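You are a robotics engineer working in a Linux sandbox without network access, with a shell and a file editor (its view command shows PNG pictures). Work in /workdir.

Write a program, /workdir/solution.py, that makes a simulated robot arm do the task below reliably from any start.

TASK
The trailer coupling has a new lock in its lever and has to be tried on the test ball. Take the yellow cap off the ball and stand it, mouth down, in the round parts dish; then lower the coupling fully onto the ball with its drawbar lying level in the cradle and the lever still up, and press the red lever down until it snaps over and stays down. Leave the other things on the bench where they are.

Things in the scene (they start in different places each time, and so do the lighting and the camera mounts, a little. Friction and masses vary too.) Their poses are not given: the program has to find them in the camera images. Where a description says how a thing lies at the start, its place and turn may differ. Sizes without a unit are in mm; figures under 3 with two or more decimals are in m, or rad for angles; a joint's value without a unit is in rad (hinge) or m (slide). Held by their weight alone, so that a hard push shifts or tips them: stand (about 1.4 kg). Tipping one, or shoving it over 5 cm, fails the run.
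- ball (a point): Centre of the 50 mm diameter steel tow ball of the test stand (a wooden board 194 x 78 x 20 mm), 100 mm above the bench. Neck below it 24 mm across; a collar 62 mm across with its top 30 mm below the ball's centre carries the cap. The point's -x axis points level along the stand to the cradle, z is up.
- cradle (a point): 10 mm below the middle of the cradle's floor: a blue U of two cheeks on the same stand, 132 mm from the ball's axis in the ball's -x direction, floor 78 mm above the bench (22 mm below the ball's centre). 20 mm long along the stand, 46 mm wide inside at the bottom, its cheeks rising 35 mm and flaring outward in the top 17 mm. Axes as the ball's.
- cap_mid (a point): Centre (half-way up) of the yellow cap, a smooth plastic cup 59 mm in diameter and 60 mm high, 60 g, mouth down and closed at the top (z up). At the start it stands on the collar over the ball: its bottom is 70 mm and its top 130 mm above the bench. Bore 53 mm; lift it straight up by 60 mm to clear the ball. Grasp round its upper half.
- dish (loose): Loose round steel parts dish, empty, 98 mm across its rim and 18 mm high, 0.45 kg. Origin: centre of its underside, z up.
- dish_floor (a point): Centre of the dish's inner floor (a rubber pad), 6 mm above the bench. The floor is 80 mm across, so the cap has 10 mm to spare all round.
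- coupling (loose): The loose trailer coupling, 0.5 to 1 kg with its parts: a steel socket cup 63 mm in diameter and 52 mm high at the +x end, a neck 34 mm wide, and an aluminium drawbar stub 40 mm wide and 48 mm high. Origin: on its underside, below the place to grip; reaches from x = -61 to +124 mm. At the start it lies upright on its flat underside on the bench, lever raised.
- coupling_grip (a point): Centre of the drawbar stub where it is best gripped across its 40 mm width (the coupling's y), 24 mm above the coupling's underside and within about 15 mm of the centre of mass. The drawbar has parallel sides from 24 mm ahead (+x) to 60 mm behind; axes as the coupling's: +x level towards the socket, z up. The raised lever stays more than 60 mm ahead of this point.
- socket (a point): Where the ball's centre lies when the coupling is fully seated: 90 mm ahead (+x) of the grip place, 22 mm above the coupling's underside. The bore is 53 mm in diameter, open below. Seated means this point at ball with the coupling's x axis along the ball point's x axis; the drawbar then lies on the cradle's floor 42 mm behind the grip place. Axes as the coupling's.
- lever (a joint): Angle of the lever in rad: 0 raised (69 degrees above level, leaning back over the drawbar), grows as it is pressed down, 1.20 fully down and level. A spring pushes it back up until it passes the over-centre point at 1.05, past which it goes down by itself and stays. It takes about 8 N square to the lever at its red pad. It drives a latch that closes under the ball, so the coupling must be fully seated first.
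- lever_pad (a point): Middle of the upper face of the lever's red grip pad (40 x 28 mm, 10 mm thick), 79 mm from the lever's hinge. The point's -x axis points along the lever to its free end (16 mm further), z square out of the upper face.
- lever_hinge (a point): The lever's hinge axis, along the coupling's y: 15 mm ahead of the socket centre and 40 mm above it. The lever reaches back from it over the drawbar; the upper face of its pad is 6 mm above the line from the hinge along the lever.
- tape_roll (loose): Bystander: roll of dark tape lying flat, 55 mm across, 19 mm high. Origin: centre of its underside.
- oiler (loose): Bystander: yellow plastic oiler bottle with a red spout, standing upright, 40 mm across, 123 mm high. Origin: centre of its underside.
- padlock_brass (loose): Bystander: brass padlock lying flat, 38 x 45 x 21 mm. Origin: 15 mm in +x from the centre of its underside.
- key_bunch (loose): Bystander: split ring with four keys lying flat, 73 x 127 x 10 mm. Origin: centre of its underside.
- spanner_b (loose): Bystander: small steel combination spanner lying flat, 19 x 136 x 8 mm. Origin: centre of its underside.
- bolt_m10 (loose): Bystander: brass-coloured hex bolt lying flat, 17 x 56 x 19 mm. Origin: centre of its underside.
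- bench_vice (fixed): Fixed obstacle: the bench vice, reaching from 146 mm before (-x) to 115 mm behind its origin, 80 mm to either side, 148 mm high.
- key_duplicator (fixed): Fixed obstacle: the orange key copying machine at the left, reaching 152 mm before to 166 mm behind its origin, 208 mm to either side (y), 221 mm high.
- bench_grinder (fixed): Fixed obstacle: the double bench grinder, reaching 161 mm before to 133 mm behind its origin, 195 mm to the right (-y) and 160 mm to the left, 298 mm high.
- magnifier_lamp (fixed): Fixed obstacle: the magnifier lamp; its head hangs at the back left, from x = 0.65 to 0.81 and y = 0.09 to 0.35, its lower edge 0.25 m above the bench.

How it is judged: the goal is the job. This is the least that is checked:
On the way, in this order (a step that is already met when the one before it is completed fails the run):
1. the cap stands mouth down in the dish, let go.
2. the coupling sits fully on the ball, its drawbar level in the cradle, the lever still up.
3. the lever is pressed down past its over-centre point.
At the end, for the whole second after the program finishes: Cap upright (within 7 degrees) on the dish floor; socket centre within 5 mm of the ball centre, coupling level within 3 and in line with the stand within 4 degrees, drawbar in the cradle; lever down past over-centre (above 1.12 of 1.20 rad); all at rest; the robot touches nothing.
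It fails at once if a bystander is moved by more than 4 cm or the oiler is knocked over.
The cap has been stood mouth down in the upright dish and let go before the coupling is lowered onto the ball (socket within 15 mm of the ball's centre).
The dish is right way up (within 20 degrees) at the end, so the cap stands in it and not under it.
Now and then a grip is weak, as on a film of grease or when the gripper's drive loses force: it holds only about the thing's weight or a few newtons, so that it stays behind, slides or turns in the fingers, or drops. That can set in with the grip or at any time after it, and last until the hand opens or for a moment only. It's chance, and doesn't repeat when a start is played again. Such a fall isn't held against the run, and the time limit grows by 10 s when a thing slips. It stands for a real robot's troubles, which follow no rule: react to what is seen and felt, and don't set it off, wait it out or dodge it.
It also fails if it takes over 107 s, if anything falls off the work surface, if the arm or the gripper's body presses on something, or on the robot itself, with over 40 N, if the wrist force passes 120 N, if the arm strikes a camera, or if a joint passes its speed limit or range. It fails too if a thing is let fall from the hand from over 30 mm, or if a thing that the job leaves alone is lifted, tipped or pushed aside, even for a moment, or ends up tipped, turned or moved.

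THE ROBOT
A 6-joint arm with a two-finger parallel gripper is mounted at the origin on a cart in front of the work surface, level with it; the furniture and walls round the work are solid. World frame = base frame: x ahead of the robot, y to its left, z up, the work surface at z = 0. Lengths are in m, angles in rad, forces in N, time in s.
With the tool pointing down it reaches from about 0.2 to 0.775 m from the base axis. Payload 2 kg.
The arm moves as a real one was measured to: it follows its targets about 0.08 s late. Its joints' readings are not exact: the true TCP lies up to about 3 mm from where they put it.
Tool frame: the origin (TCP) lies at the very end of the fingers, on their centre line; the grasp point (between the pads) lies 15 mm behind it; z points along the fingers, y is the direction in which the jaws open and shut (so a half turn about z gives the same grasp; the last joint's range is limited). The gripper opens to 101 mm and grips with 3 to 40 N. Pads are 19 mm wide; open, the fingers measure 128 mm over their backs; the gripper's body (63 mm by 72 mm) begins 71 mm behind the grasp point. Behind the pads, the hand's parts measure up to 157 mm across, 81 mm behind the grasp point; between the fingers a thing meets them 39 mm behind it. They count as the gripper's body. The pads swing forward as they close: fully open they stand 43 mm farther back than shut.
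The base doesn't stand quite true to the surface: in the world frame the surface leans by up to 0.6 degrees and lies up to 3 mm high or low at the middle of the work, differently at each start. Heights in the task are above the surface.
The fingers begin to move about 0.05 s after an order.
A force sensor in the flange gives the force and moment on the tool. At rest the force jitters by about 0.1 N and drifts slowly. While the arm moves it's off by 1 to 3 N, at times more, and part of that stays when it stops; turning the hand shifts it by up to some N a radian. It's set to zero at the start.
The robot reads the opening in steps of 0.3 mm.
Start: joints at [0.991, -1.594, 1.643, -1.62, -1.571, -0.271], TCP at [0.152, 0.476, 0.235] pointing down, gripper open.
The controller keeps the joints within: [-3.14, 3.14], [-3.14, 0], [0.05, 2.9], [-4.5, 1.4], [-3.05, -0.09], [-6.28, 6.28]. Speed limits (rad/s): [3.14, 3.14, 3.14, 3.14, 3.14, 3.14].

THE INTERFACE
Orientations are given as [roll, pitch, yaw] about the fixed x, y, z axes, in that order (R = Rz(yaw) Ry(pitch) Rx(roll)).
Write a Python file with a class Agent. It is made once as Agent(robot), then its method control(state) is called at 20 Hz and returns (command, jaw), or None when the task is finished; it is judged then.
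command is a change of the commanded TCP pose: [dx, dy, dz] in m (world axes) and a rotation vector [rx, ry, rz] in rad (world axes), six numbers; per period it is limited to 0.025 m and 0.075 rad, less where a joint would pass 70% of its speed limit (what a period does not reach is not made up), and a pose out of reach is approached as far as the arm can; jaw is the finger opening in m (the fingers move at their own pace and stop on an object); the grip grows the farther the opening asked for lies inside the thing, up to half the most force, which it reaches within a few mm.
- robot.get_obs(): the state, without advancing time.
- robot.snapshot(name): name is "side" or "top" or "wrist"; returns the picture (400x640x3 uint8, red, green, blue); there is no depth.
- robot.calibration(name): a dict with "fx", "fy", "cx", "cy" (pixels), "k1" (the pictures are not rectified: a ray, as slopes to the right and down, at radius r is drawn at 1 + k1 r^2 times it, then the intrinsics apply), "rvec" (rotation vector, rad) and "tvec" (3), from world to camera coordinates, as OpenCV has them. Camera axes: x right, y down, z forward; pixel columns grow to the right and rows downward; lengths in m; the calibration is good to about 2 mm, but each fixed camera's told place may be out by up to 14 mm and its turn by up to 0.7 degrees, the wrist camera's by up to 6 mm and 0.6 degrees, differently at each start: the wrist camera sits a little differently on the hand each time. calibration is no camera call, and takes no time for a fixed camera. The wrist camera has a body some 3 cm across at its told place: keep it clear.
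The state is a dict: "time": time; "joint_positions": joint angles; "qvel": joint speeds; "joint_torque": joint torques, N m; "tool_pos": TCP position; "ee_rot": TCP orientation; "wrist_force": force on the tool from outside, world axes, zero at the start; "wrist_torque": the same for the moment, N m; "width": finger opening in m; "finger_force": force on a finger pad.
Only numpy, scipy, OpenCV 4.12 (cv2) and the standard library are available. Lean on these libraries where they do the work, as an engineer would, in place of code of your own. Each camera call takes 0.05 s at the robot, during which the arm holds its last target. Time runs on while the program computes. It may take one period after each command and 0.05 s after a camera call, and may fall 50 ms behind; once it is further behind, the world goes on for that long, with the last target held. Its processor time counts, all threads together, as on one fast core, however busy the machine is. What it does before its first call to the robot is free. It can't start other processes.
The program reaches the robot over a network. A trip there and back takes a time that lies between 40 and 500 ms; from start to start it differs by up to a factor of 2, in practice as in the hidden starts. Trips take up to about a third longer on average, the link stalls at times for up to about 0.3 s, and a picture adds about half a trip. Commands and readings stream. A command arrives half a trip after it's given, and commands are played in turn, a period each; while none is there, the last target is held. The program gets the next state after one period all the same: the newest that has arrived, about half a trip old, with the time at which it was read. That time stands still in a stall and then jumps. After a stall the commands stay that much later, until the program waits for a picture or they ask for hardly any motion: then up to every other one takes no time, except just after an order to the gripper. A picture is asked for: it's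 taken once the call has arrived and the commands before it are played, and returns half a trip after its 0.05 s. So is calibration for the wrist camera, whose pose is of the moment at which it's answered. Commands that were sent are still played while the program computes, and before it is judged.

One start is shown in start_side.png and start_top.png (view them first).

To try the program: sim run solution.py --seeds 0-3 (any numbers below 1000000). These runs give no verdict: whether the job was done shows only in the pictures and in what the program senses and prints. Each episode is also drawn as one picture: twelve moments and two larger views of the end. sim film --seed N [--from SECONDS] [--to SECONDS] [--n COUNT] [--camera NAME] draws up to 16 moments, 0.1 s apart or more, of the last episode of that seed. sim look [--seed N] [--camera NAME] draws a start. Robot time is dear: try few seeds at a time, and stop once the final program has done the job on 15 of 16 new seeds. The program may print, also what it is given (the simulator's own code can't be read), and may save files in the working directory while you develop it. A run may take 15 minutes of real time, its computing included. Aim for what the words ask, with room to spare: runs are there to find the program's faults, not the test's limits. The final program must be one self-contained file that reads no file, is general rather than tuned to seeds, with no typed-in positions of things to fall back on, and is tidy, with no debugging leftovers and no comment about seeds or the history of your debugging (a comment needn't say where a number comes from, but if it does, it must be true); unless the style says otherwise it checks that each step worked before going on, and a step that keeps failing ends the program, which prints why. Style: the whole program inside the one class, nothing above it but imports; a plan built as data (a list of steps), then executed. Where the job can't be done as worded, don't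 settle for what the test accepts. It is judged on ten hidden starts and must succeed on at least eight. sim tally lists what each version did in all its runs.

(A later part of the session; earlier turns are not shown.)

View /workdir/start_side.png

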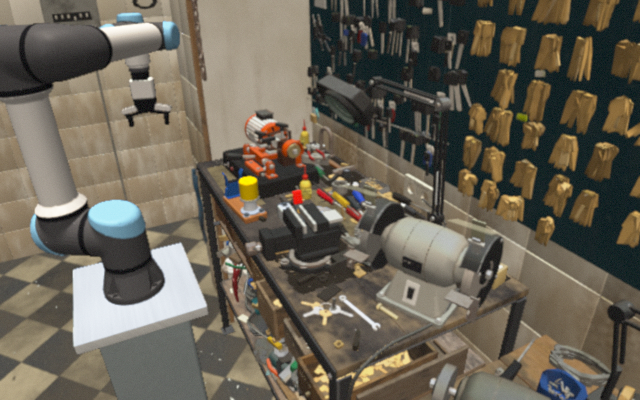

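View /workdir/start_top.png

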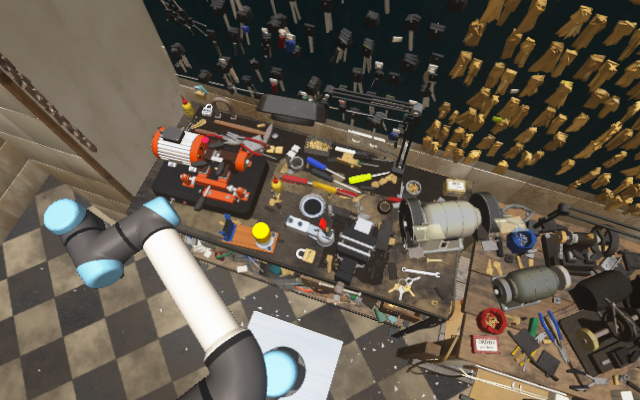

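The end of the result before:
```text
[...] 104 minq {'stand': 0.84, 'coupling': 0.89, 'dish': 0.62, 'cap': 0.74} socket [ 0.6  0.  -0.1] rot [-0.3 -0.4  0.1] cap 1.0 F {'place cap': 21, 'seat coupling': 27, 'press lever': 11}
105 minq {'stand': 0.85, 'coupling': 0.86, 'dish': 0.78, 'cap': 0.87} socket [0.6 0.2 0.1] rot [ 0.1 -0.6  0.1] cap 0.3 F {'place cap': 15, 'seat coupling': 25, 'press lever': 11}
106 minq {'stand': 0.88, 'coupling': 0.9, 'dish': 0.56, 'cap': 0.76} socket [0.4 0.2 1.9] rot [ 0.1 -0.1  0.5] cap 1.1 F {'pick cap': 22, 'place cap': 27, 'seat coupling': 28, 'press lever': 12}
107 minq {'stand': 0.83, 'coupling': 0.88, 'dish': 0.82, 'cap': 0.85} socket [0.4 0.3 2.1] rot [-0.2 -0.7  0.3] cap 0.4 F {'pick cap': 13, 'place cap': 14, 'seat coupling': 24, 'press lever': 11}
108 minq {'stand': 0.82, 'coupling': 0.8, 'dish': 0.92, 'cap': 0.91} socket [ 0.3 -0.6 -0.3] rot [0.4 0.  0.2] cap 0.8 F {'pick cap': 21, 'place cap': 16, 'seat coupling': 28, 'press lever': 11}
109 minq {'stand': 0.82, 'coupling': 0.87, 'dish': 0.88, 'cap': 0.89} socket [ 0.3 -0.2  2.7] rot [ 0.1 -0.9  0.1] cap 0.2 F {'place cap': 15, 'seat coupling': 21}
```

```bash
cd /workdir; cat > dev/o4.py <<'E'
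import sys;sys.path.insert(0,'dev')
from off import *
for s in range(100,110):
    d=pickle.load(open(f'data/r{s}.pk','rb'));a=mk(d);o=[]
    for f in d['F']:
        st=d['V'][f[0][0]].step
        if st in('seat coupling','check seat','check lever'):
            a.poses=f[2];r=np.linalg.inv(a.seat_pose())@a.poses['coupling'];o.append((st[-5:],((r@[.09,0,.022,1])[:3]*1e3-[90,0,22]).round(1).tolist(),show(r)[4].item()))
    zg=[l[1]['tool_pos'][2] for l in d['L'] if l[0]=='pick coupling' and l[1]['finger_force']>12][0]
    zs=min(l[1]['tool_pos'][2] for l in d['L'] if l[0]=='seat coupling' and l[1]['finger_force']>12 and l[1]['time']>[m[1]['time'] for m in d['L'] if m[0]=='seat coupling'][0]+3)
    P=d['F'][0][2]
    pr=[l[1] for l in d['L'] if l[0]=='press lever'];snap=[x['tool_pos'][2] for x in pr if x['finger_force']>.6][-1]
    print(s,*o[1:],'rise %.1f'%((zs-zg)*1e3),'dz %.1f'%((P['stand'][2,3]-P['coupling'][2,3])*1e3),'snap above end %.1f'%((snap-min(x['tool_pos'][2] for x in pr))*1e3))
E
python3 dev/o4.py; python3 - <<'E'
import pickle,numpy as np
for s,n in((101,'pick coupling'),(106,'pick cap'),(108,'pick cap')):
    L=[l for l in pickle.load(open(f'data/r{s}.pk','rb'))['L'] if l[0]==n];f0=L[0][1]['wrist_force'];k=np.argmax([np.linalg.norm(l[1]['wrist_force']-f0) for l in L])
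    for l in L[k-3:k+6]: x=l[1];print(s,'%.2f'%x['time'],(x['tool_pos']*1e3).round(1),(x['wrist_force']-f0).round(1),round(x['width']*1e3,1),round(x['finger_force'],1))
E
python3 dev/vw.py 109 9 18
```

View /workdir/m.png

```text
100 ('pling', [0.4, 0.3, 1.5], -0.2) (' seat', [0.2, 0.1, 2.0], -0.3) ('lever', [0.6, 0.2, 1.3], -0.6) rise 78.1 dz -0.3 snap above end 10.1
101 ('pling', [0.6, -0.1, 2.7], -0.5) (' seat', [0.2, -0.6, 2.7], -0.5) ('lever', [0.7, -0.5, 2.0], -0.8) rise 76.5 dz -3.6 snap above end 9.4
102 ('pling', [-0.4, -0.0, -0.9], 0.4) (' seat', [0.1, -0.3, 0.2], -0.3) ('lever', [0.3, -0.2, -0.1], -0.3) rise 77.6 dz 0.0 snap above end 9.9
103 ('pling', [-0.3, 0.4, 1.6], 0.2) (' seat', [0.1, -0.2, 2.6], -0.4) ('lever', [0.4, 0.1, 1.8], -0.5) rise 77.4 dz -2.3 snap above end 9.4
104 ('pling', [-0.1, 0.4, 0.2], -0.1) (' seat', [0.1, -0.0, 0.5], -0.2) ('lever', [0.6, 0.0, -0.1], -0.4) rise 76.4 dz -1.0 snap above end 9.4
105 ('pling', [0.9, 1.1, -0.0], -0.4) (' seat', [0.1, 0.1, 0.7], -0.4) ('lever', [0.6, 0.2, 0.1], -0.6) rise 77.5 dz -0.0 snap above end 11.0
106 ('pling', [-0.6, 0.5, 0.8], 0.9) (' seat', [0.2, -0.0, 2.5], -0.1) ('lever', [0.4, 0.2, 1.9], -0.1) rise 78.3 dz -1.8 snap above end 9.7
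107 ('pling', [-0.1, 0.4, 1.9], -0.0) (' seat', [0.2, 0.3, 2.6], -0.6) ('lever', [0.4, 0.3, 2.1], -0.7) rise 77.4 dz -2.4 snap above end 9.2
108 ('pling', [-0.1, 0.0, 0.3], 0.3) (' seat', [0.1, -0.7, 0.5], 0.0) ('lever', [0.3, -0.6, -0.3], 0.0) rise 81.6 dz 0.3 snap above end 9.8
109 ('pling', [0.8, 0.4, 2.6], -0.7) (' seat', [0.1, -0.3, 3.0], -0.8) ('lever', [0.3, -0.2, 2.7], -0.9) rise 76.2 dz -3.5 snap above end 9.7
101 28.29 [456.8 126.    2.7] [0.5 0.1 0.4] 55.9 0.0
101 28.34 [456.8 126.    2.7] [0.7 0.6 0.3] 52.0 0.0
101 28.39 [456.8 126.    2.7] [0.7 0.3 0.2] 45.7 0.0
101 28.44 [456.8 126.    2.7] [-3.1  0.1 20.2] 39.8 16.4
101 28.49 [457.  126.    2.8] [0.8 0.4 2.3] 39.8 20.4
101 28.54 [457.  126.    2.9] [0.8 0.3 1.9] 39.8 20.4
101 28.59 [457.  126.    2.8] [0.8 0.4 1.7] 39.8 20.4
101 28.63 [457.  126.    2.8] [0.7 0.4 1.7] 39.8 20.4
101 28.69 [457.  126.    2.8] [0.9 0.5 1.7] 39.8 20.4
106 12.94 [385.6 202.4  78.4] [-0.4  0.8  0.7] 75.0 0.0
106 12.98 [385.6 202.4  78.4] [-0.1  0.7  0.1] 71.0 0.0
106 13.03 [385.6 202.4  78.4] [-0.2  0.8  0.4] 64.8 0.0
106 13.08 [385.6 202.4  78.4] [-7.3 -0.7 20.8] 59.1 16.8
106 13.13 [385.9 202.5  78.7] [-1.4  0.6  6. ] 58.8 19.4
106 13.18 [385.8 202.5  78.7] [-1.1  0.7  6.1] 58.8 19.4
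106 13.23 [385.8 202.5  78.7] [-1.1  0.6  6.1] 58.8 19.4
106 13.29 [385.8 202.5  78.7] [-1.1  1.   6.2] 58.8 19.4
106 13.33 [385.8 202.5  78.7] [-1.2  0.6  5.7] 58.8 19.4
108 12.78 [469.   30.3  80.4] [ 0.3 -0.5 -0.1] 75.0 0.0
108 12.84 [469.   30.3  80.4] [ 0.1 -0.2 -0.3] 69.0 0.0
108 12.88 [469.   30.3  80.4] [-0.1 -0.3 -0.3] 63.6 0.0
108 12.93 [469.   30.3  80.4] [-7.3 -0.  20.3] 57.9 16.2
108 12.99 [469.3  30.3  80.8] [-0.8 -0.4  4.7] 57.7 19.5
108 13.04 [469.3  30.3  80.8] [-1.  -0.6  4.9] 57.7 19.5
108 13.09 [469.3  30.3  80.8] [-0.8 -0.6  5. ] 57.7 19.5
108 13.14 [469.3  30.2  80.8] [-0.8 -0.4  4.6] 57.7 19.5
108 13.19 [469.3  30.2  80.8] [-0.8 -0.6  4.9] 57.7 19.5
```

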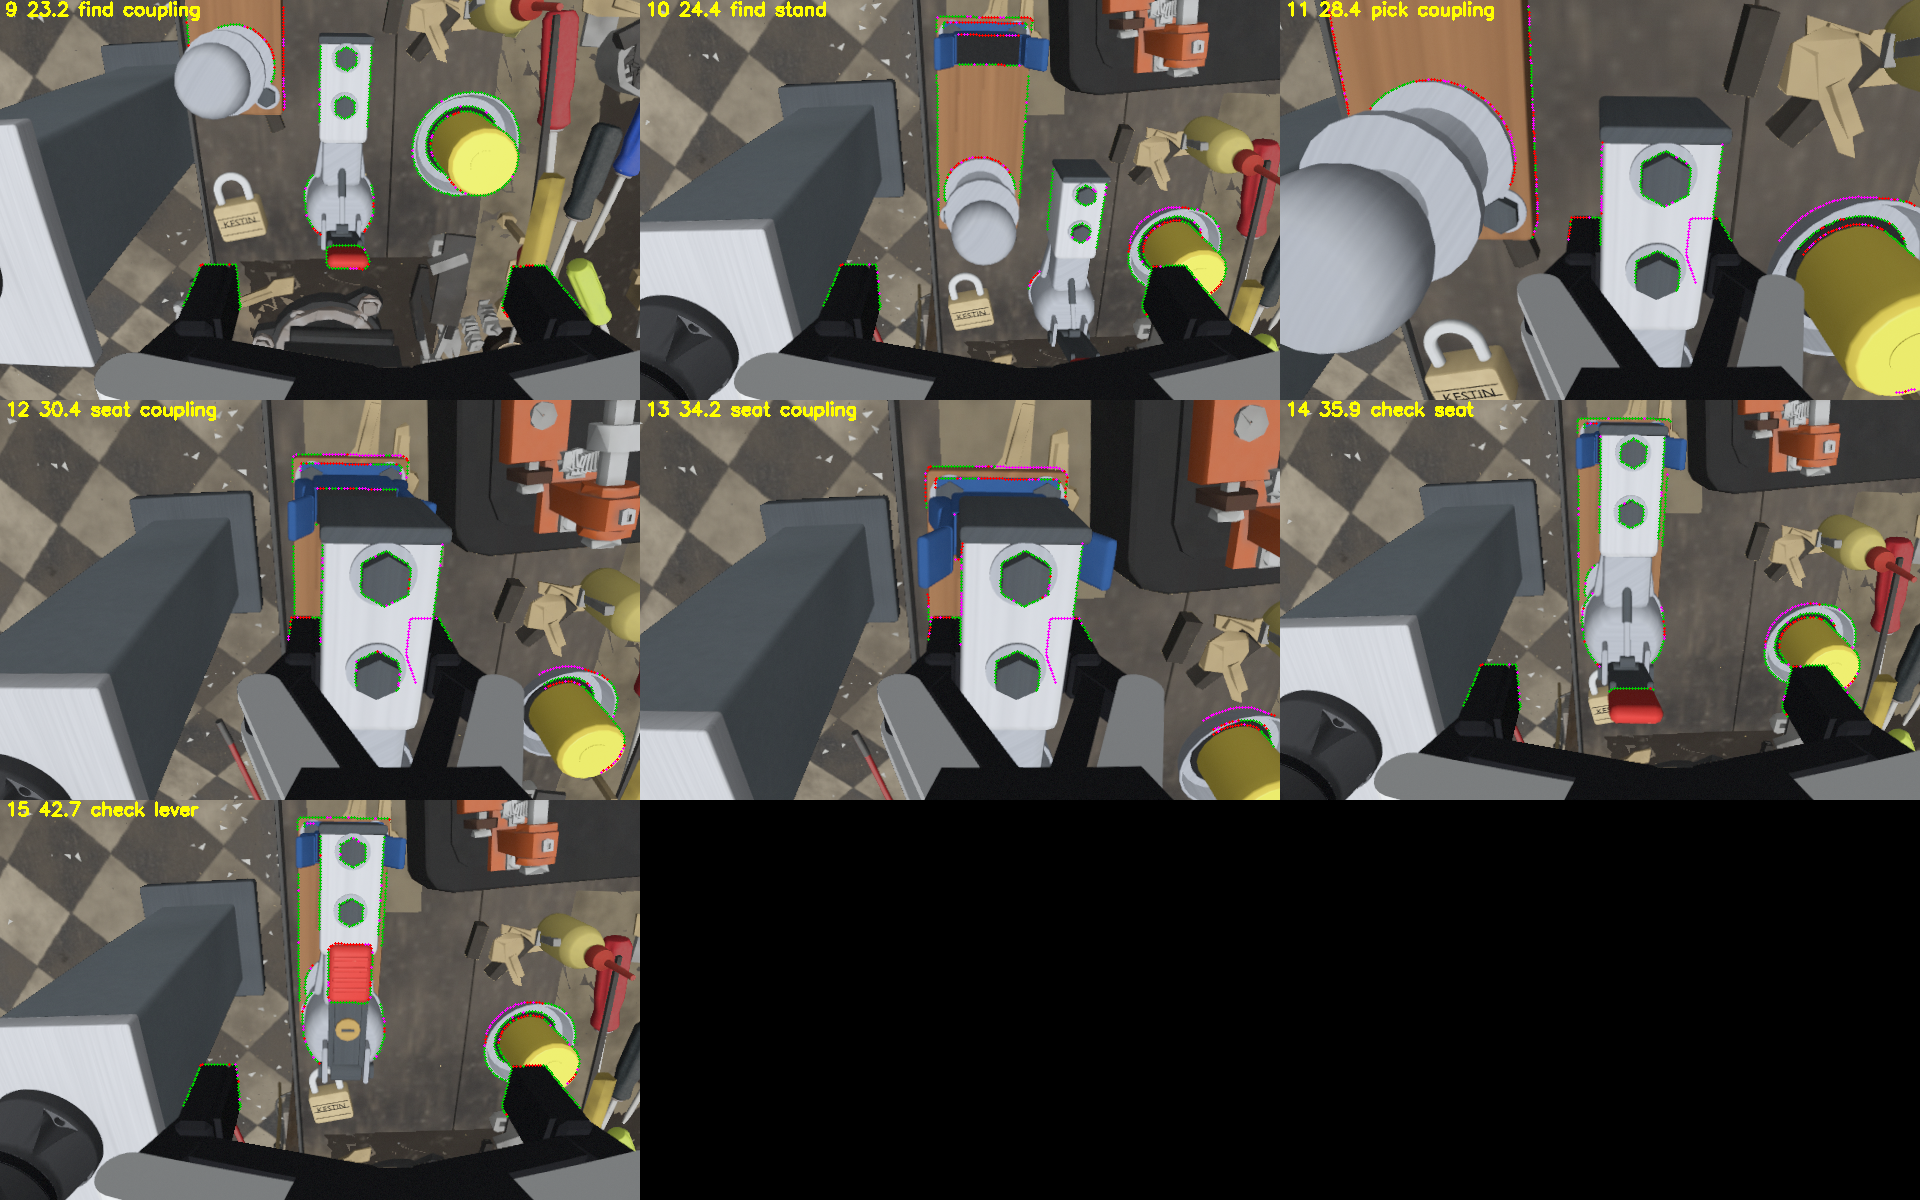

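```bash
cd /workdir; cat > dev/o5.py <<'E'
import sys;sys.path.insert(0,'dev')
from off import *
for s in [*range(100,110),41,38,17,19,24]:
    d=pickle.load(open(f'data/r{s}.pk','rb'));P=d['F'][0][2];E=d['F'][-2][2];a=mk(d)
    z=(E['coupling']@[.04,0,0,1])[2]-.078
    a.mount=d['F'][0][3];a.poses=dict(P);vs=d['V'][1:5];o=[]
    for k in range(2): q=a.fit(vs,dict.fromkeys(P,a.ON_BENCH),True);o.append(round((a.poses['stand'][2,3]-z)*1e3,1))
    print(s,int(P['stand'][0,3]*1e3),'stand %.1f cap %.1f coupling %.1f dish %.1f'%tuple((x-z)*1e3 for x in(P['stand'][2,3],P['cap'][2,3]-.07,P['coupling'][2,3],P['dish'][2,3])),*o,show(np.linalg.inv(P['stand'])@P['cap'])[:2])
print('\n'.join(e for e in pickle.load(open('data/r108.pk','rb'))['ev'][-14:]))
E
python3 dev/o5.py; python3 dev/vw.py 109 1 7
```

View /workdir/m.png

```text
100 381 stand -1.3 cap -0.9 coupling -1.0 dish -1.6 -1.2 -1.1 [-0.1  0.2]
101 376 stand -2.2 cap -1.1 coupling 1.5 dish 4.2 -2.3 -2.2 [-0.  -0.9]
102 555 stand 0.4 cap -0.3 coupling 0.4 dish -1.6 0.6 0.6 [ 0.5 -0.1]
103 390 stand -2.0 cap -1.1 coupling 0.3 dish -1.1 -2.1 -2.2 [-0.2 -0.6]
104 467 stand 0.2 cap -0.3 coupling 1.2 dish -1.9 0.3 0.3 [0.3 0.2]
105 482 stand 0.1 cap 0.3 coupling 0.1 dish -0.7 1.3 1.8 [-0.2  0.3]
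106 386 stand -2.6 cap -1.6 coupling -0.8 dish -2.1 -2.7 -2.8 [ 0.4 -0.6]
107 378 stand -2.1 cap -1.2 coupling 0.4 dish 0.1 -2.1 -2.2 [-0.2  0.1]
108 469 stand -0.1 cap -1.3 coupling -0.4 dish -0.8 0.2 0.3 [ 0.5 -0.6]
109 377 stand -2.3 cap -0.6 coupling 1.2 dish 0.7 -2.3 -2.2 [-0.3 -0.5]
41 519 stand 1.8 cap 2.8 coupling -0.9 dish 3.8 2.2 2.5 [-0.5 -0.6]
38 483 stand -0.5 cap 0.0 coupling -2.5 dish 0.2 -0.3 -0.1 [-0.5 -0.7]
17 477 stand -0.4 cap -0.6 coupling -0.2 dish -1.6 -0.1 -0.0 [ 0.5 -0.4]
19 572 stand -0.1 cap -0.2 coupling 0.0 dish -0.9 0.2 0.1 [ 0.3 -0.7]
24 380 stand 0.8 cap 0.5 coupling 1.8 dish 0.1 0.8 0.6 [ 0.2 -0.6]
23.6 == find stand
25.1   fit stand 0.87 [469.6, 30.5, 1.4, -0.1, -0.1, -95.7] d [-0.5, -0.1, -0.1, -0.0, 0.0, -0.0]
25.1 == pick coupling
29.8   fit coupling 0.92 [376.1, 307.6, 16.2, -0.0, 0.5, -86.3] d [-0.6, 0.0, 0.6, -0.1, 0.5, 0.1]
29.8 == seat coupling
32.2   fit coupling 0.93 [478.4, 121.9, 135.6, -0.3, 2.5, -95.6] d [-1.8, 0.1, -3.0, -0.1, 2.5, 0.1]
36.8   fit coupling 0.91 [478.6, 120.3, 80.0, -0.0, 0.2, -95.6] d [-1.9, 0.0, -2.9, -0.1, 2.8, 0.1]
37.8 == check seat
38.7   fit coupling 0.91 [478.5, 120.1, 79.5, 0.5, -0.1, -95.8] d [0.0, -0.1, 0.2, 0.5, 0.0, -0.1]
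38.7   fit stand 0.96 [469.8, 30.5, 1.0, -0.1, -0.1, -95.9] d [-0.1, 0.1, -0.4, -0.0, -0.0, -0.2]
38.7 == press lever
44.5 == check lever
45.4   fit coupling 0.88 [478.5, 120.0, 78.3, 0.3, -0.1, -95.7] d [0.1, -0.1, -1.2, -0.2, -0.0, 0.1]
45.4   fit stand 0.92 [469.8, 30.5, 0.8, -0.1, -0.1, -95.9] d [-0.0, 0.0, -0.3, -0.0, -0.0, -0.0]
```

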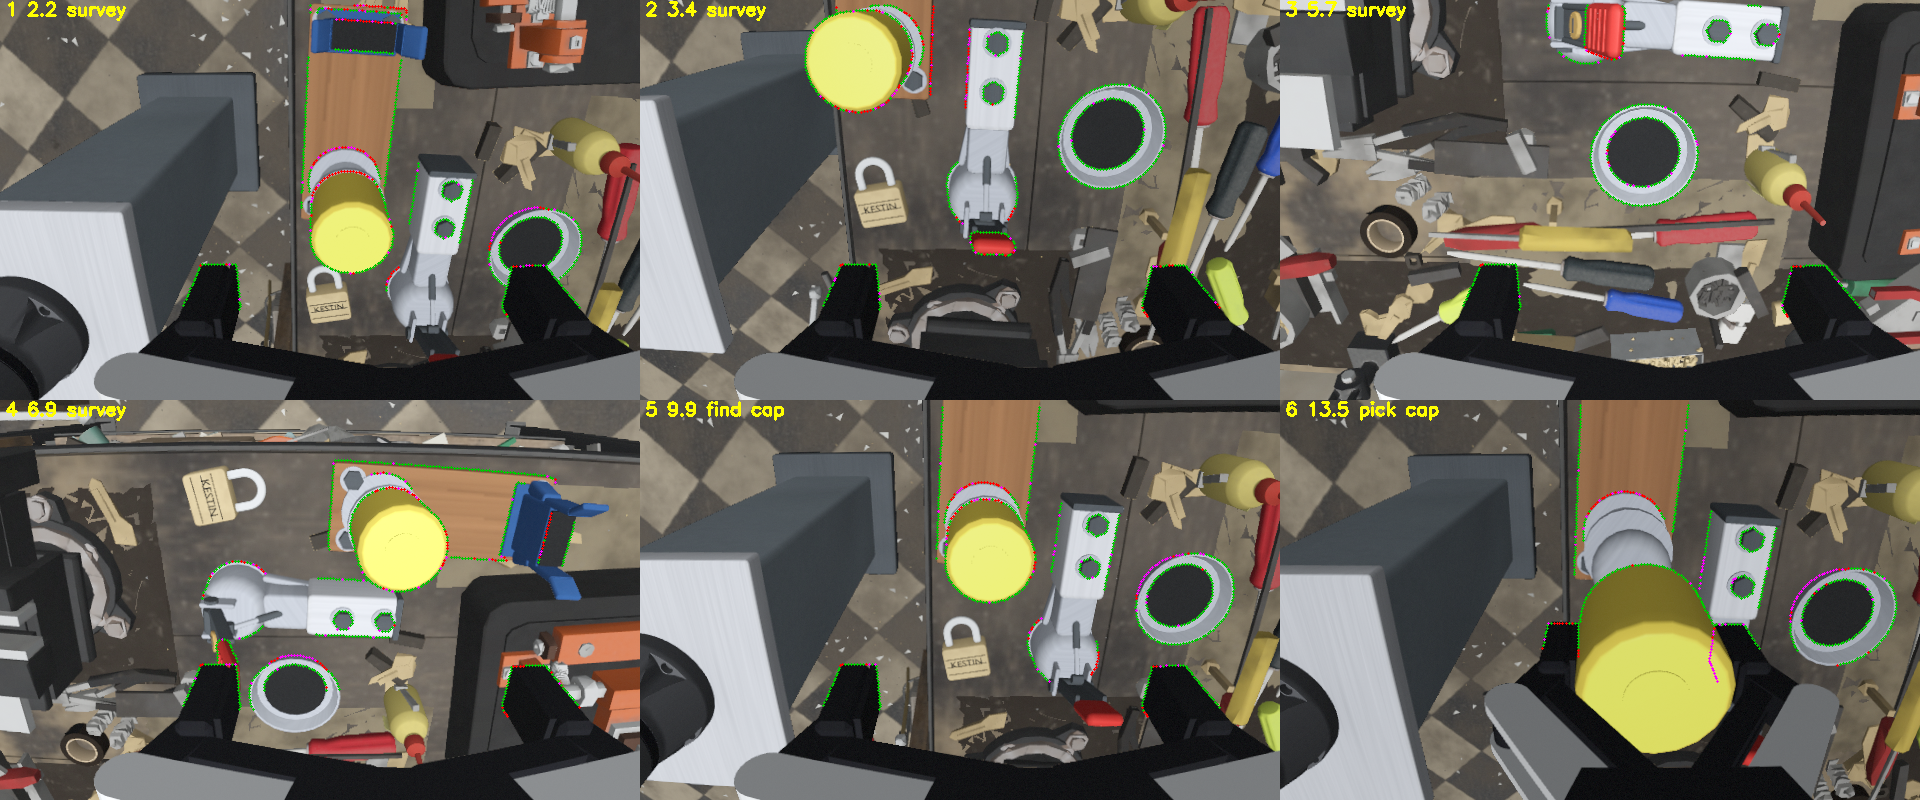

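```bash
cd /workdir; cat > dev/o6.py <<'E'
import sys;sys.path.insert(0,'dev')
from off import *
from multiprocessing import Pool
SE=[*range(100,110),41,38,17,19,24]
def ev(p):
    sh,rad,fr,fz,bz=p;o=[];qs=[];xy=[]
    for s in SE:
        d=pickle.load(open(f'data/r{s}.pk','rb'));P=d['F'][0][2];E=d['F'][-2][2];a=mk(d);S=a.shapes['stand']
        S[9]=(a.box((-152+sh,42-sh),(-39+sh,39-sh),(0,20),rad),'wood');S[8]=(a.turned([(fr,20),(fr,fz)]),'metal');S[6]=(a.box((-148,-116),(-33,33),(20,bz)),'blue')
        z=(E['coupling']@[.04,0,0,1])[2]-.078
        a.mount=d['F'][0][3];a.poses=dict(P);q=a.fit(d['V'][1:5],{'stand':a.ON_BENCH});o.append((a.poses['stand'][2,3]-z)*1e3)
        f=[f for f in d['F'] if d['V'][f[0][0]].step=='find stand'][0];a.poses['cap']=f[1]['cap'];qs.append([q['stand'],a.fit([d['V'][f[0][0]]],{'stand':a.AT_KNOWN_HEIGHT})['stand']]);xy.append(show(np.linalg.inv(a.poses['stand'])@P['cap'])[:2])
    return p,'z %.2f sd %.2f max %.1f'%(np.mean(o),np.std(o),np.abs(o).max()),np.mean(qs,0).round(3),np.min(qs,0).round(2),np.mean(xy,0).round(2),np.std(xy,0).round(2)
for r in Pool(4).map(ev,[(0,2,33,28,26),(.3,2,33,28,26),(.5,2,33,28,26),(0,2,32.6,28,26),(.3,2,32.6,28,26),(.3,2,32.6,26,25),(.3,2,32.3,28,25),(.3,2,32.3,26,25),(.3,3,32.6,28,25),(0,3,32.3,28,25),(.3,2,32,30,25),(.3,2,32,26,25)]): print(*r)
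E
OMP_NUM_THREADS=1 python3 dev/o6.py
```

```text
(0, 2, 33, 28, 26) z -0.64 sd 1.38 max 2.9 [0.83  0.838] [0.74 0.7 ] [ 0.09 -0.31] [0.5 0.4]
(0.3, 2, 33, 28, 26) z -0.37 sd 1.20 max 2.4 [0.838 0.864] [0.78 0.8 ] [ 0.27 -0.26] [0.48 0.4 ]
(0.5, 2, 33, 28, 26) z -0.29 sd 1.16 max 2.1 [0.832 0.856] [0.75 0.8 ] [ 0.4  -0.22] [0.49 0.39]
(0, 2, 32.6, 28, 26) z -0.68 sd 1.36 max 2.8 [0.837 0.864] [0.74 0.79] [ 0.1  -0.31] [0.49 0.42]
(0.3, 2, 32.6, 28, 26) z -0.41 sd 1.18 max 2.3 [0.854 0.876] [0.79 0.82] [ 0.29 -0.24] [0.48 0.39]
(0.3, 2, 32.6, 26, 25) z -0.38 sd 1.17 max 2.3 [0.855 0.882] [0.79 0.81] [ 0.29 -0.25] [0.48 0.4 ]
(0.3, 2, 32.3, 28, 25) z -0.48 sd 1.18 max 2.3 [0.858 0.885] [0.79 0.81] [ 0.31 -0.24] [0.5 0.4]
(0.3, 2, 32.3, 26, 25) z -0.46 sd 1.18 max 2.3 [0.858 0.887] [0.8  0.81] [ 0.31 -0.25] [0.5  0.39]
(0.3, 3, 32.6, 28, 25) z -0.39 sd 1.12 max 2.1 [0.852 0.884] [0.75 0.82] [ 0.33 -0.25] [0.48 0.39]
(0, 3, 32.3, 28, 25) z -0.69 sd 1.22 max 2.6 [0.843 0.876] [0.71 0.79] [ 0.15 -0.33] [0.49 0.4 ]
(0.3, 2, 32, 30, 25) z -0.56 sd 1.17 max 2.4 [0.858 0.886] [0.75 0.79] [ 0.33 -0.26] [0.49 0.38]
(0.3, 2, 32, 26, 25) z -0.55 sd 1.17 max 2.4 [0.856 0.891] [0.75 0.83] [ 0.33 -0.26] [0.5  0.39]
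```

```bash
cd /workdir; PYTHONPATH=dev python3 - <<'E'
from ed import *
rep('(-152, 42), (-39, 39), (0, 20), 2)','(-151.7, 41.7), (-38.7, 38.7), (0, 20), 2)')
rep('(33, 20), (33, 28)','(32.5, 20), (32.5, 26)');rep('(-33, 33), (20, 26)','(-33, 33), (20, 25)')
rep('self.socket_error() < 0.004 ','self.socket_error() < 0.0045 ')
rep('angle / 0.9','angle / 0.8')
rep('self.rise(self.CAP_CARRY_HEIGHT + 0.015)','self.rise()')
rep('''    def pick_coupling(self):
''','''    def pick_coupling(self):
        self.require(self.lever == self.LEVER_UP, "the lever is down, so the coupling may be latched")
''')
rep('''        yield from self.settle()
        return self.snapshot("wrist")
''','''        yield from self.settle()
        view = self.snapshot("wrist")
        # The controller drops motion that it cannot make in time, so start afresh from the true pose.
        error = np.linalg.inv(self.target) @ view.base
        if np.linalg.norm(error[:3, 3]) > 0.001 or abs(self.heading(error)) > 0.005:
            self.target = view.base
        return view
''')
repl('    LAMP =','    PERIOD','''    TRAVEL_HEIGHT, CAP_CARRY_HEIGHT = 0.215, 0.168

    # Rectangles, as their lowest and highest (x, y): under the lamp's head, where things are
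    # looked for, and where the open hand may turn freely to take pictures.
    LAMP = np.array([[0.65, 0.09], [0.81, 0.35]])
    SEARCH_AREA = np.array([[0.30, -0.25], [0.76, 0.48]])
    VIEWING_AREA = np.array([[0.28, -0.05], [0.55, 0.42]])

''')
rep('''        self.grip = None
        self.refuge = None
''','''        self.grip = None  # what is in the hand, and its pose in the tool frame
        self.refuge = None  # tool pose at which to set it down if a step fails
''')
rep('''    def grasp(self, name, pose, width):
''','''    def grasp(self, name, pose, width):
        """Come down round a thing with the fingers only a little apart, and shut them on it."""
''')
save()
E
python3 - <<'E'
import sys;sys.path.insert(0,'dev')
from off import *
for s in [*range(100,110),41,38,17,19,24,'5']:
    d=pickle.load(open(f'data/r{s}.pk','rb'));a=mk(d);f=[f for f in d['F'] if d['V'][f[0][0]].step=='check cap'][-1];v=d['V'][f[0][0]];a.mount=f[3]
    sh=a.sample(v.image[...,1],v,f[2]['cap'],a.turned([(r,60) for r in(8,16,22)])/1000);print(s,(np.percentile(sh,10)/np.percentile(sh,90)).round(2),end='; ')
E
echo; sed -n 1,345p solution.py; awk 'length>130' solution.py | wc -l
```

```text
100 1.0; 101 0.99; 102 1.0; 103 1.0; 104 0.99; 105 1.0; 106 1.0; 107 1.0; 108 0.98; 109 1.0; 41 1.0; 38 1.0; 17 1.0; 19 0.99; 24 1.0; 5 0.44; 
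import itertools
from types import SimpleNamespace

import cv2
import numpy as np
from scipy.optimize import least_squares
from scipy.spatial.transform import Rotation


class Agent:
    """Uncaps the test ball, seats the trailer coupling on it and presses the lever down.

    Things are found by matching colour templates and then fitting their outlines in wrist
    pictures; the same fit calibrates the wrist camera against the fingers. Poses are 4x4
    matrices in m. Shapes and templates are written in mm. Every action is a generator that
    yields one command per period.
    """

    class StepFailed(Exception):
        """A step's check did not hold."""

    # Sizes and heights, m and rad.
    CAP_WIDTH, BAR_WIDTH, FULL_OPEN = 0.059, 0.040, 0.101
    COLLAR_TOP, BALL_TOP, CRADLE_FLOOR, DISH_FLOOR = 0.070, 0.125, 0.078, 0.006
    BALL, SOCKET, HINGE = (0.0, 0.0, 0.100), (0.090, 0.0, 0.022), (0.105, 0.0, 0.062)
    LEVER_UP, LEVER_DOWN = 0.0, 1.20
    PAD_HALF_WIDTH, PAD_HALF_LENGTH = 0.0095, 0.015
    TRAVEL_HEIGHT, CAP_CARRY_HEIGHT = 0.215, 0.168

    # Rectangles, as their lowest and highest (x, y): under the lamp's head, where things are
    # looked for, and where the open hand may turn freely to take pictures.
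    LAMP = np.array([[0.65, 0.09], [0.81, 0.35]])
    SEARCH_AREA = np.array([[0.30, -0.25], [0.76, 0.48]])
    VIEWING_AREA = np.array([[0.28, -0.05], [0.55, 0.42]])

    PERIOD = 0.05
    MAX_FAILURES = 4
    FIRM_GRIP = 12.0

    # Shares of an outline that must lie on edges in the picture. Clutter can cover much of the dish.
    SURE_FIT, GOOD_FIT, GOOD_DISH_FIT = 0.75, 0.6, 0.3

    # Colour mixes (red, green, blue) in which a part is brighter than what is round it.
    CONTRAST = {
        "metal": (0, 0, 1), "dark": (-0.34, -0.33, -0.33), "wood": (1, 0, -1),
        "yellow": (0, 1, -1), "blue": (-1, 0, 1), "red": (1, -1, 0),
    }

    # How far a fit may move a thing: standard deviations along and about its own axes.
    ON_BENCH = (0.02, 0.02, 0.004, 0.002, 0.002, 0.2)
    AT_KNOWN_HEIGHT = (0.02, 0.02, 0.0005, 0.002, 0.002, 0.2)
    ON_STAND = (0.01, 0.01, 0.004, 0.01, 0.02, 0.1)
    FALLEN = (0.02, 0.02, 0.02, 0.2, 0.2, 0.2)
    IN_HAND = (0.01, 0.001, 0.01, 0.004, 0.1, 0.01)
    MOUNT_SPREAD = (0.004, 0.004, 0.004, 0.005, 0.005, 0.005)

    def __init__(self, robot):
        self.shapes = self.make_shapes()
        self.templates = self.make_templates()
        self.robot = robot
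        self.state = robot.get_obs()
        self.target = self.tool_pose()
        self.jaw = self.FULL_OPEN
        self.lenses = {name: robot.calibration(name) for name in ("top", "wrist")}
        self.mount = np.linalg.inv(self.target) @ self.told_pose("wrist")
        self.poses = {}
        self.grip = None  # what is in the hand, and its pose in the tool frame
        self.refuge = None  # tool pose at which to set it down if a step fails
        self.lever = self.LEVER_UP
        self.actions = self.execute(self.make_plan())

    def control(self, state):
        self.state = state
        command = next(self.actions, None)
        return None if command is None else (command, self.jaw)

    # ------------------------------------------------------------------ the plan

    def make_plan(self):
        """The steps: name, action, and the step to go back to if its check fails."""
        return [
            ("survey", self.survey, "survey"),
            ("find cap", self.find_cap, "find cap"),
            ("pick cap", self.pick_cap, "find cap"),
            ("place cap", self.place_cap, "check cap"),
            ("check cap", self.check_cap, "find cap"),
            ("find coupling", self.find_coupling, "find coupling"),
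            ("find stand", self.find_stand, "find stand"),
            ("pick coupling", self.pick_coupling, "find coupling"),
            ("seat coupling", self.seat_coupling, "find coupling"),
            ("check seat", self.check_seat, "find coupling"),
            ("press lever", self.press_lever, "check seat"),
            ("check lever", self.check_lever, "check seat"),
        ]

    def execute(self, plan):
        names = [name for name, _, _ in plan]
        failures = dict.fromkeys(names, 0)
        index = 0
        while index < len(plan):
            name, action, fallback = plan[index]
            try:
                yield from action()
                index += 1
            except self.StepFailed as reason:
                print(f"{self.state['time']:.1f} s: '{name}' failed: {reason}")
                failures[name] += 1
                yield from self.back_off()
                if failures[name] >= self.MAX_FAILURES:
                    print(f"Giving up: '{name}' failed {failures[name]} times.")
                    return
                index = names.index(fallback)
        print(f"Done after {self.state['time']:.1f} s.")

    def require(self, condition, reason):
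        if not condition:
            raise self.StepFailed(reason)

    # ------------------------------------------------------------------ the steps

    def survey(self):
        """Find everything roughly from above, then measure it and the wrist camera's mount."""
        first_try = not self.poses
        if first_try:
            overview = [self.snapshot("top")]
            self.poses = {name: self.match(name, overview, self.SEARCH_AREA)[1] for name in ("stand", "coupling", "dish")}
        coupling = self.point("coupling", (0.03, 0, 0))
        stand = self.point("stand", (-0.05, 0, 0))
        first, second = sorted((coupling, stand), key=lambda point: -point[1])
        views = []
        for point, yaw in ((first, 90), (second, 90), (self.point("dish"), 180), ((coupling + stand) / 2, 180)):
            views.append((yield from self.look_at(point, np.radians(yaw))))
        for name in ("stand", "coupling", "dish"):
            area = self.point(name)[:2] + [[-0.05], [0.05]] if first_try else self.SEARCH_AREA
            self.poses[name] = self.match(name, views, area)[1]
        self.poses["cap"] = self.raised(self.poses["stand"], self.COLLAR_TOP)
        quality = self.fit(views, dict.fromkeys(self.poses, self.ON_BENCH), calibrate=True)
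        for name, share in quality.items():
            self.require(share > (self.GOOD_DISH_FIT if name == "dish" else self.GOOD_FIT), f"the {name} is not to be seen")

    def find_cap(self):
        yield from self.find("cap", self.point("cap", (0, 0, 0.03)), self.yaw_clear_of_lamp(self.point("cap")))

    def pick_cap(self):
        grip = self.point("cap", (0, 0, 0.036 - self.pad_depth(self.CAP_WIDTH)))
        yield from self.grasp("cap", self.tool_down(grip, self.yaw_clear_of_lamp(grip)), self.CAP_WIDTH)
        self.refuge = self.tool_for(self.cap_in_dish())
        yield from self.carry(self.raised(self.target, self.CAP_CARRY_HEIGHT - self.point("cap")[2]), speed=0.12)
        yield from self.check_hold(max_turn=0.5)

    def place_cap(self):
        goal = self.cap_in_dish()
        yield from self.carry(self.raised(self.target, max(0.0, self.CAP_CARRY_HEIGHT - self.point("cap")[2])))
        yield from self.carry(self.raised(self.tool_for(goal), self.CAP_CARRY_HEIGHT - goal[2, 3]))
        yield from self.carry(self.raised(self.tool_for(goal), 0.050), speed=0.15)
        yield from self.check_hold(max_turn=0.5)
        yield from self.carry(self.raised(self.tool_for(goal), 0.006), speed=0.06)
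        touched = yield from self.touch_down(self.raised(self.tool_for(goal), -0.008), force=2.5)
        self.require(touched, "the cap did not reach the dish floor")
        self.poses["cap"] = goal
        yield from self.release()

    def check_cap(self):
        view = yield from self.look_at(self.point("dish"), self.yaw_clear_of_lamp(self.point("dish")))
        quality = self.fit([view], {"cap": self.AT_KNOWN_HEIGHT, "dish": self.AT_KNOWN_HEIGHT})
        offset = np.linalg.norm((self.point("cap") - self.point("dish"))[:2])
        self.require(quality["cap"] > self.GOOD_FIT and offset < 0.009, "the cap is not standing on the dish floor")
        self.require(self.cap_top_closed(view), "the cap is mouth up")

    def find_coupling(self):
        yield from self.find("coupling", self.point("coupling", (0.03, 0, 0.04)), self.grip_yaw("coupling"))

    def find_stand(self):
        yield from self.find("stand", self.point("stand", (-0.05, 0, 0.05)), self.grip_yaw("stand"))

    def pick_coupling(self):
        self.require(self.lever == self.LEVER_UP, "the lever is down, so the coupling may be latched")
        grip = self.tool_down((0, 0, 0.026 - self.pad_depth(self.BAR_WIDTH)), np.pi)
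        yield from self.grasp("coupling", self.poses["coupling"] @ grip, self.BAR_WIDTH)
        self.refuge = self.target
        yield from self.carry(self.raised(self.target, 0.015))
        yield from self.check_hold(max_turn=0.07, max_slide=0.005)

    def seat_coupling(self):
        seat = self.seat_pose()
        hover = self.raised(seat, self.BALL_TOP - self.CRADLE_FLOOR + 0.013)
        yield from self.carry(self.raised(self.target, max(0.0, hover[2, 3] - self.point("coupling")[2])), speed=0.18)
        yield from self.carry(self.tool_for(hover), speed=0.2)
        yield from self.check_hold(max_turn=0.26)
        yield from self.carry(self.tool_for(hover))
        blocked = yield from self.touch_down(self.raised(self.tool_for(seat), 0.004), force=15.0, speed=0.03)
        if not blocked:
            yield from self.touch_down(self.raised(self.tool_for(seat), -0.004), force=5.0)
        yield from self.check_hold(max_turn=0.35)
        self.require(self.socket_error() < 0.012, "the socket did not go over the ball")
        self.poses["coupling"] = seat
        yield from self.release()

    def check_seat(self):
        yield from self.inspect_coupling(self.LEVER_UP)

    def press_lever(self):
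        """Push the pad round its arc with the shut fingers until it is past over-centre."""
        self.jaw = 0.0
        angles = np.linspace(-0.12, 1.13, 75)
        arc = [self.press_pose(angle, radius) for angle, radius in zip(angles, np.linspace(0.087, 0.080, len(angles)))]
        yield from self.travel(arc[0])
        yield from self.settle()
        rest = self.state["wrist_force"]
        for pose in arc:
            self.require(np.linalg.norm(self.state["wrist_force"] - rest) < 30, "the lever is blocked")
            yield self.step_to(pose)
        yield from self.settle()
        self.jaw = self.FULL_OPEN
        yield from self.rise()

    def check_lever(self):
        yield from self.inspect_coupling(self.LEVER_DOWN)

    # ------------------------------------------------------------------ checks

    def find(self, name, point, yaw):
        """Measure a thing where it is expected, and search for it if it is not there."""
        expected = self.poses[name]
        views = [(yield from self.look_at(point, yaw))]
        if self.fit(views, {name: self.AT_KNOWN_HEIGHT})[name] > self.SURE_FIT:
            return
        for yaw in np.radians((135, 180)):
            views.append((yield from self.look_at(np.r_[point[:2], 0.0], yaw, height=0.26)))
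        found = self.search(name, views) > self.GOOD_FIT and self.tilt(self.poses[name]) < 0.5
        if not found:
            self.poses[name] = expected
        self.require(found, f"the {name} is not to be seen standing upright")

    def check_hold(self, max_turn, max_slide=0.025):
        """Measure how the held thing lies in the fingers, and allow for it if it has moved."""
        yield from self.settle()
        view = self.snapshot("wrist")
        self.require_grip()
        name, first = self.grip.name, self.grip.first_pose
        pivot = self.pose((0, 0, -self.pad_depth(self.grip.width)))
        guesses = [view.base @ pivot @ self.pose((0, 0, slide), pitch=turn) @ np.linalg.inv(pivot) @ first
                   for slide in (0, 0.012) for turn in (0, 0.2, -0.2, 0.4, -0.4)]
        quality = self.fit_best(name, [view], guesses, self.IN_HAND)
        measured = np.linalg.inv(view.base) @ self.poses[name]
        change = np.linalg.inv(first) @ measured
        turn, slide = self.tilt(change), np.linalg.norm(change[:3, 3])
        self.require(quality > self.GOOD_FIT and turn < max_turn and slide < max_slide, f"the {name} has slipped in the fingers")
        self.grip.pose = measured if turn > 0.045 or slide > 0.003 else first

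    def inspect_coupling(self, lever):
        """Require the coupling to sit on the ball, level and in line, with the lever as given."""
        view = yield from self.look_at(self.point("coupling", (0.02, 0, 0.04)), self.grip_yaw("stand"))
        self.lever = self.seen_lever(view)
        quality = self.fit([view], {"coupling": self.ON_STAND, "stand": self.AT_KNOWN_HEIGHT})
        offset = np.linalg.inv(self.seat_pose()) @ self.poses["coupling"]
        seated = self.socket_error() < 0.0045 and self.tilt(offset) < 0.04 and abs(self.heading(offset)) < 0.06
        self.require(quality["coupling"] > self.GOOD_FIT and seated, "the coupling is not seated")
        self.require(self.lever == lever, "the lever is " + ("up" if self.lever == self.LEVER_UP else "down"))

    def seen_lever(self, view):
        """The end of its travel at which the lever's red pad is seen."""
        red = self.colour_masks(view)["red"]
        pad = np.array(list(itertools.product(np.linspace(-0.09, -0.06, 5), (-0.008, 0, 0.008), [0.001])))

        return max((self.LEVER_UP, self.LEVER_DOWN),
                   key=lambda angle: self.sample(red, view, self.poses["coupling"] @ self.lever_pose(angle), pad).mean())

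    def cap_top_closed(self, view):
        """Whether the cap's upper end is evenly lit, as its flat top is and its open mouth is not."""
        disc = self.turned([(radius, 60) for radius in (8, 16, 22)]) / 1000
        shades = self.sample(view.image[..., 1], view, self.poses["cap"], disc)
        return np.percentile(shades, 10) > 0.85 * np.percentile(shades, 90)

    def socket_error(self):
        return np.linalg.norm(self.point("coupling", self.SOCKET) - self.point("stand", self.BALL))

    def still_gripping(self):
        return self.state["width"] > self.grip.width - 0.008

    def require_grip(self):
        self.require(self.still_gripping(), f"the {self.grip.name} has slipped out of the fingers")

    # ------------------------------------------------------------------ handling

    def grasp(self, name, pose, width):
        """Come down round a thing with the fingers only a little apart, and shut them on it."""
        self.jaw = width + 0.016
        yield from self.travel(self.raised(pose, 0.012))
        blocked = yield from self.touch_down(pose, force=10.0, speed=0.04)
        self.require(not blocked, f"the fingers cannot get round the {name}")
        self.jaw = width - 0.014
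        for _ in range(30):
            yield np.zeros(6)
            if self.state["finger_force"] > self.FIRM_GRIP:
                break
        yield from self.wait(0.15)
        self.require(abs(self.state["width"] - width) < 0.004, f"the fingers missed the {name}")
        self.require(self.state["finger_force"] > self.FIRM_GRIP, f"the grip on the {name} is weak")
        held = np.linalg.inv(self.tool_pose()) @ self.poses[name]
        self.grip = SimpleNamespace(name=name, width=width, pose=held, first_pose=held)

    def carry(self, goal, speed=0.22):
        """Move with a thing in the hand, keeping track of it, and stop if it is lost."""
        for command in self.move(goal, speed):
            yield command
            self.require_grip()
            self.poses[self.grip.name] = self.tool_pose() @ self.grip.pose

    def touch_down(self, goal, force, speed=0.006):
        """Creep towards the goal; return whether an upward force stopped the hand first."""
        yield from self.settle()
        rest, start = self.state["wrist_force"][2], self.target
        steps = int(np.linalg.norm(goal[:3, 3] - start[:3, 3]) / speed / self.PERIOD) + 1
        for share in np.arange(1, steps + 1) / steps:
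            if self.state["wrist_force"][2] - rest > force:
                break
            yield self.step_to(self.between(start, goal, share))
        yield from self.settle()
        return self.state["wrist_force"][2] - rest > force

    def release(self):
        self.jaw = min(max(self.jaw, self.state["width"] + 0.016), self.FULL_OPEN)
        self.grip = None
        for _ in range(25):
            yield np.zeros(6)
            if self.state["width"] > self.jaw - 0.004:
                break
        yield from self.rise()

    def back_off(self):
        """After a failed step: set down whatever is still in the hand, let go and rise."""
        if self.grip and self.still_gripping():
            if np.linalg.norm((self.refuge - self.target)[:2, 3]) > 0.01:
                yield from self.rise()
                yield from self.move(self.raised(self.refuge, self.target[2, 3] - self.refuge[2, 3]), speed=0.18)
                yield from self.move(self.raised(self.refuge, 0.06), speed=0.12)
            yield from self.touch_down(self.raised(self.refuge, -0.001), force=18.0, speed=0.025)
            self.poses[self.grip.name] = self.refuge @ self.grip.first_pose
        yield from self.release()
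        yield from self.rise(self.TRAVEL_HEIGHT + 0.03)

    def cap_in_dish(self):
        """The held cap's place in the dish, turned so that the hand stays clear of the lamp."""
        floor = self.point("dish", (0, 0, self.DISH_FLOOR))
1
```

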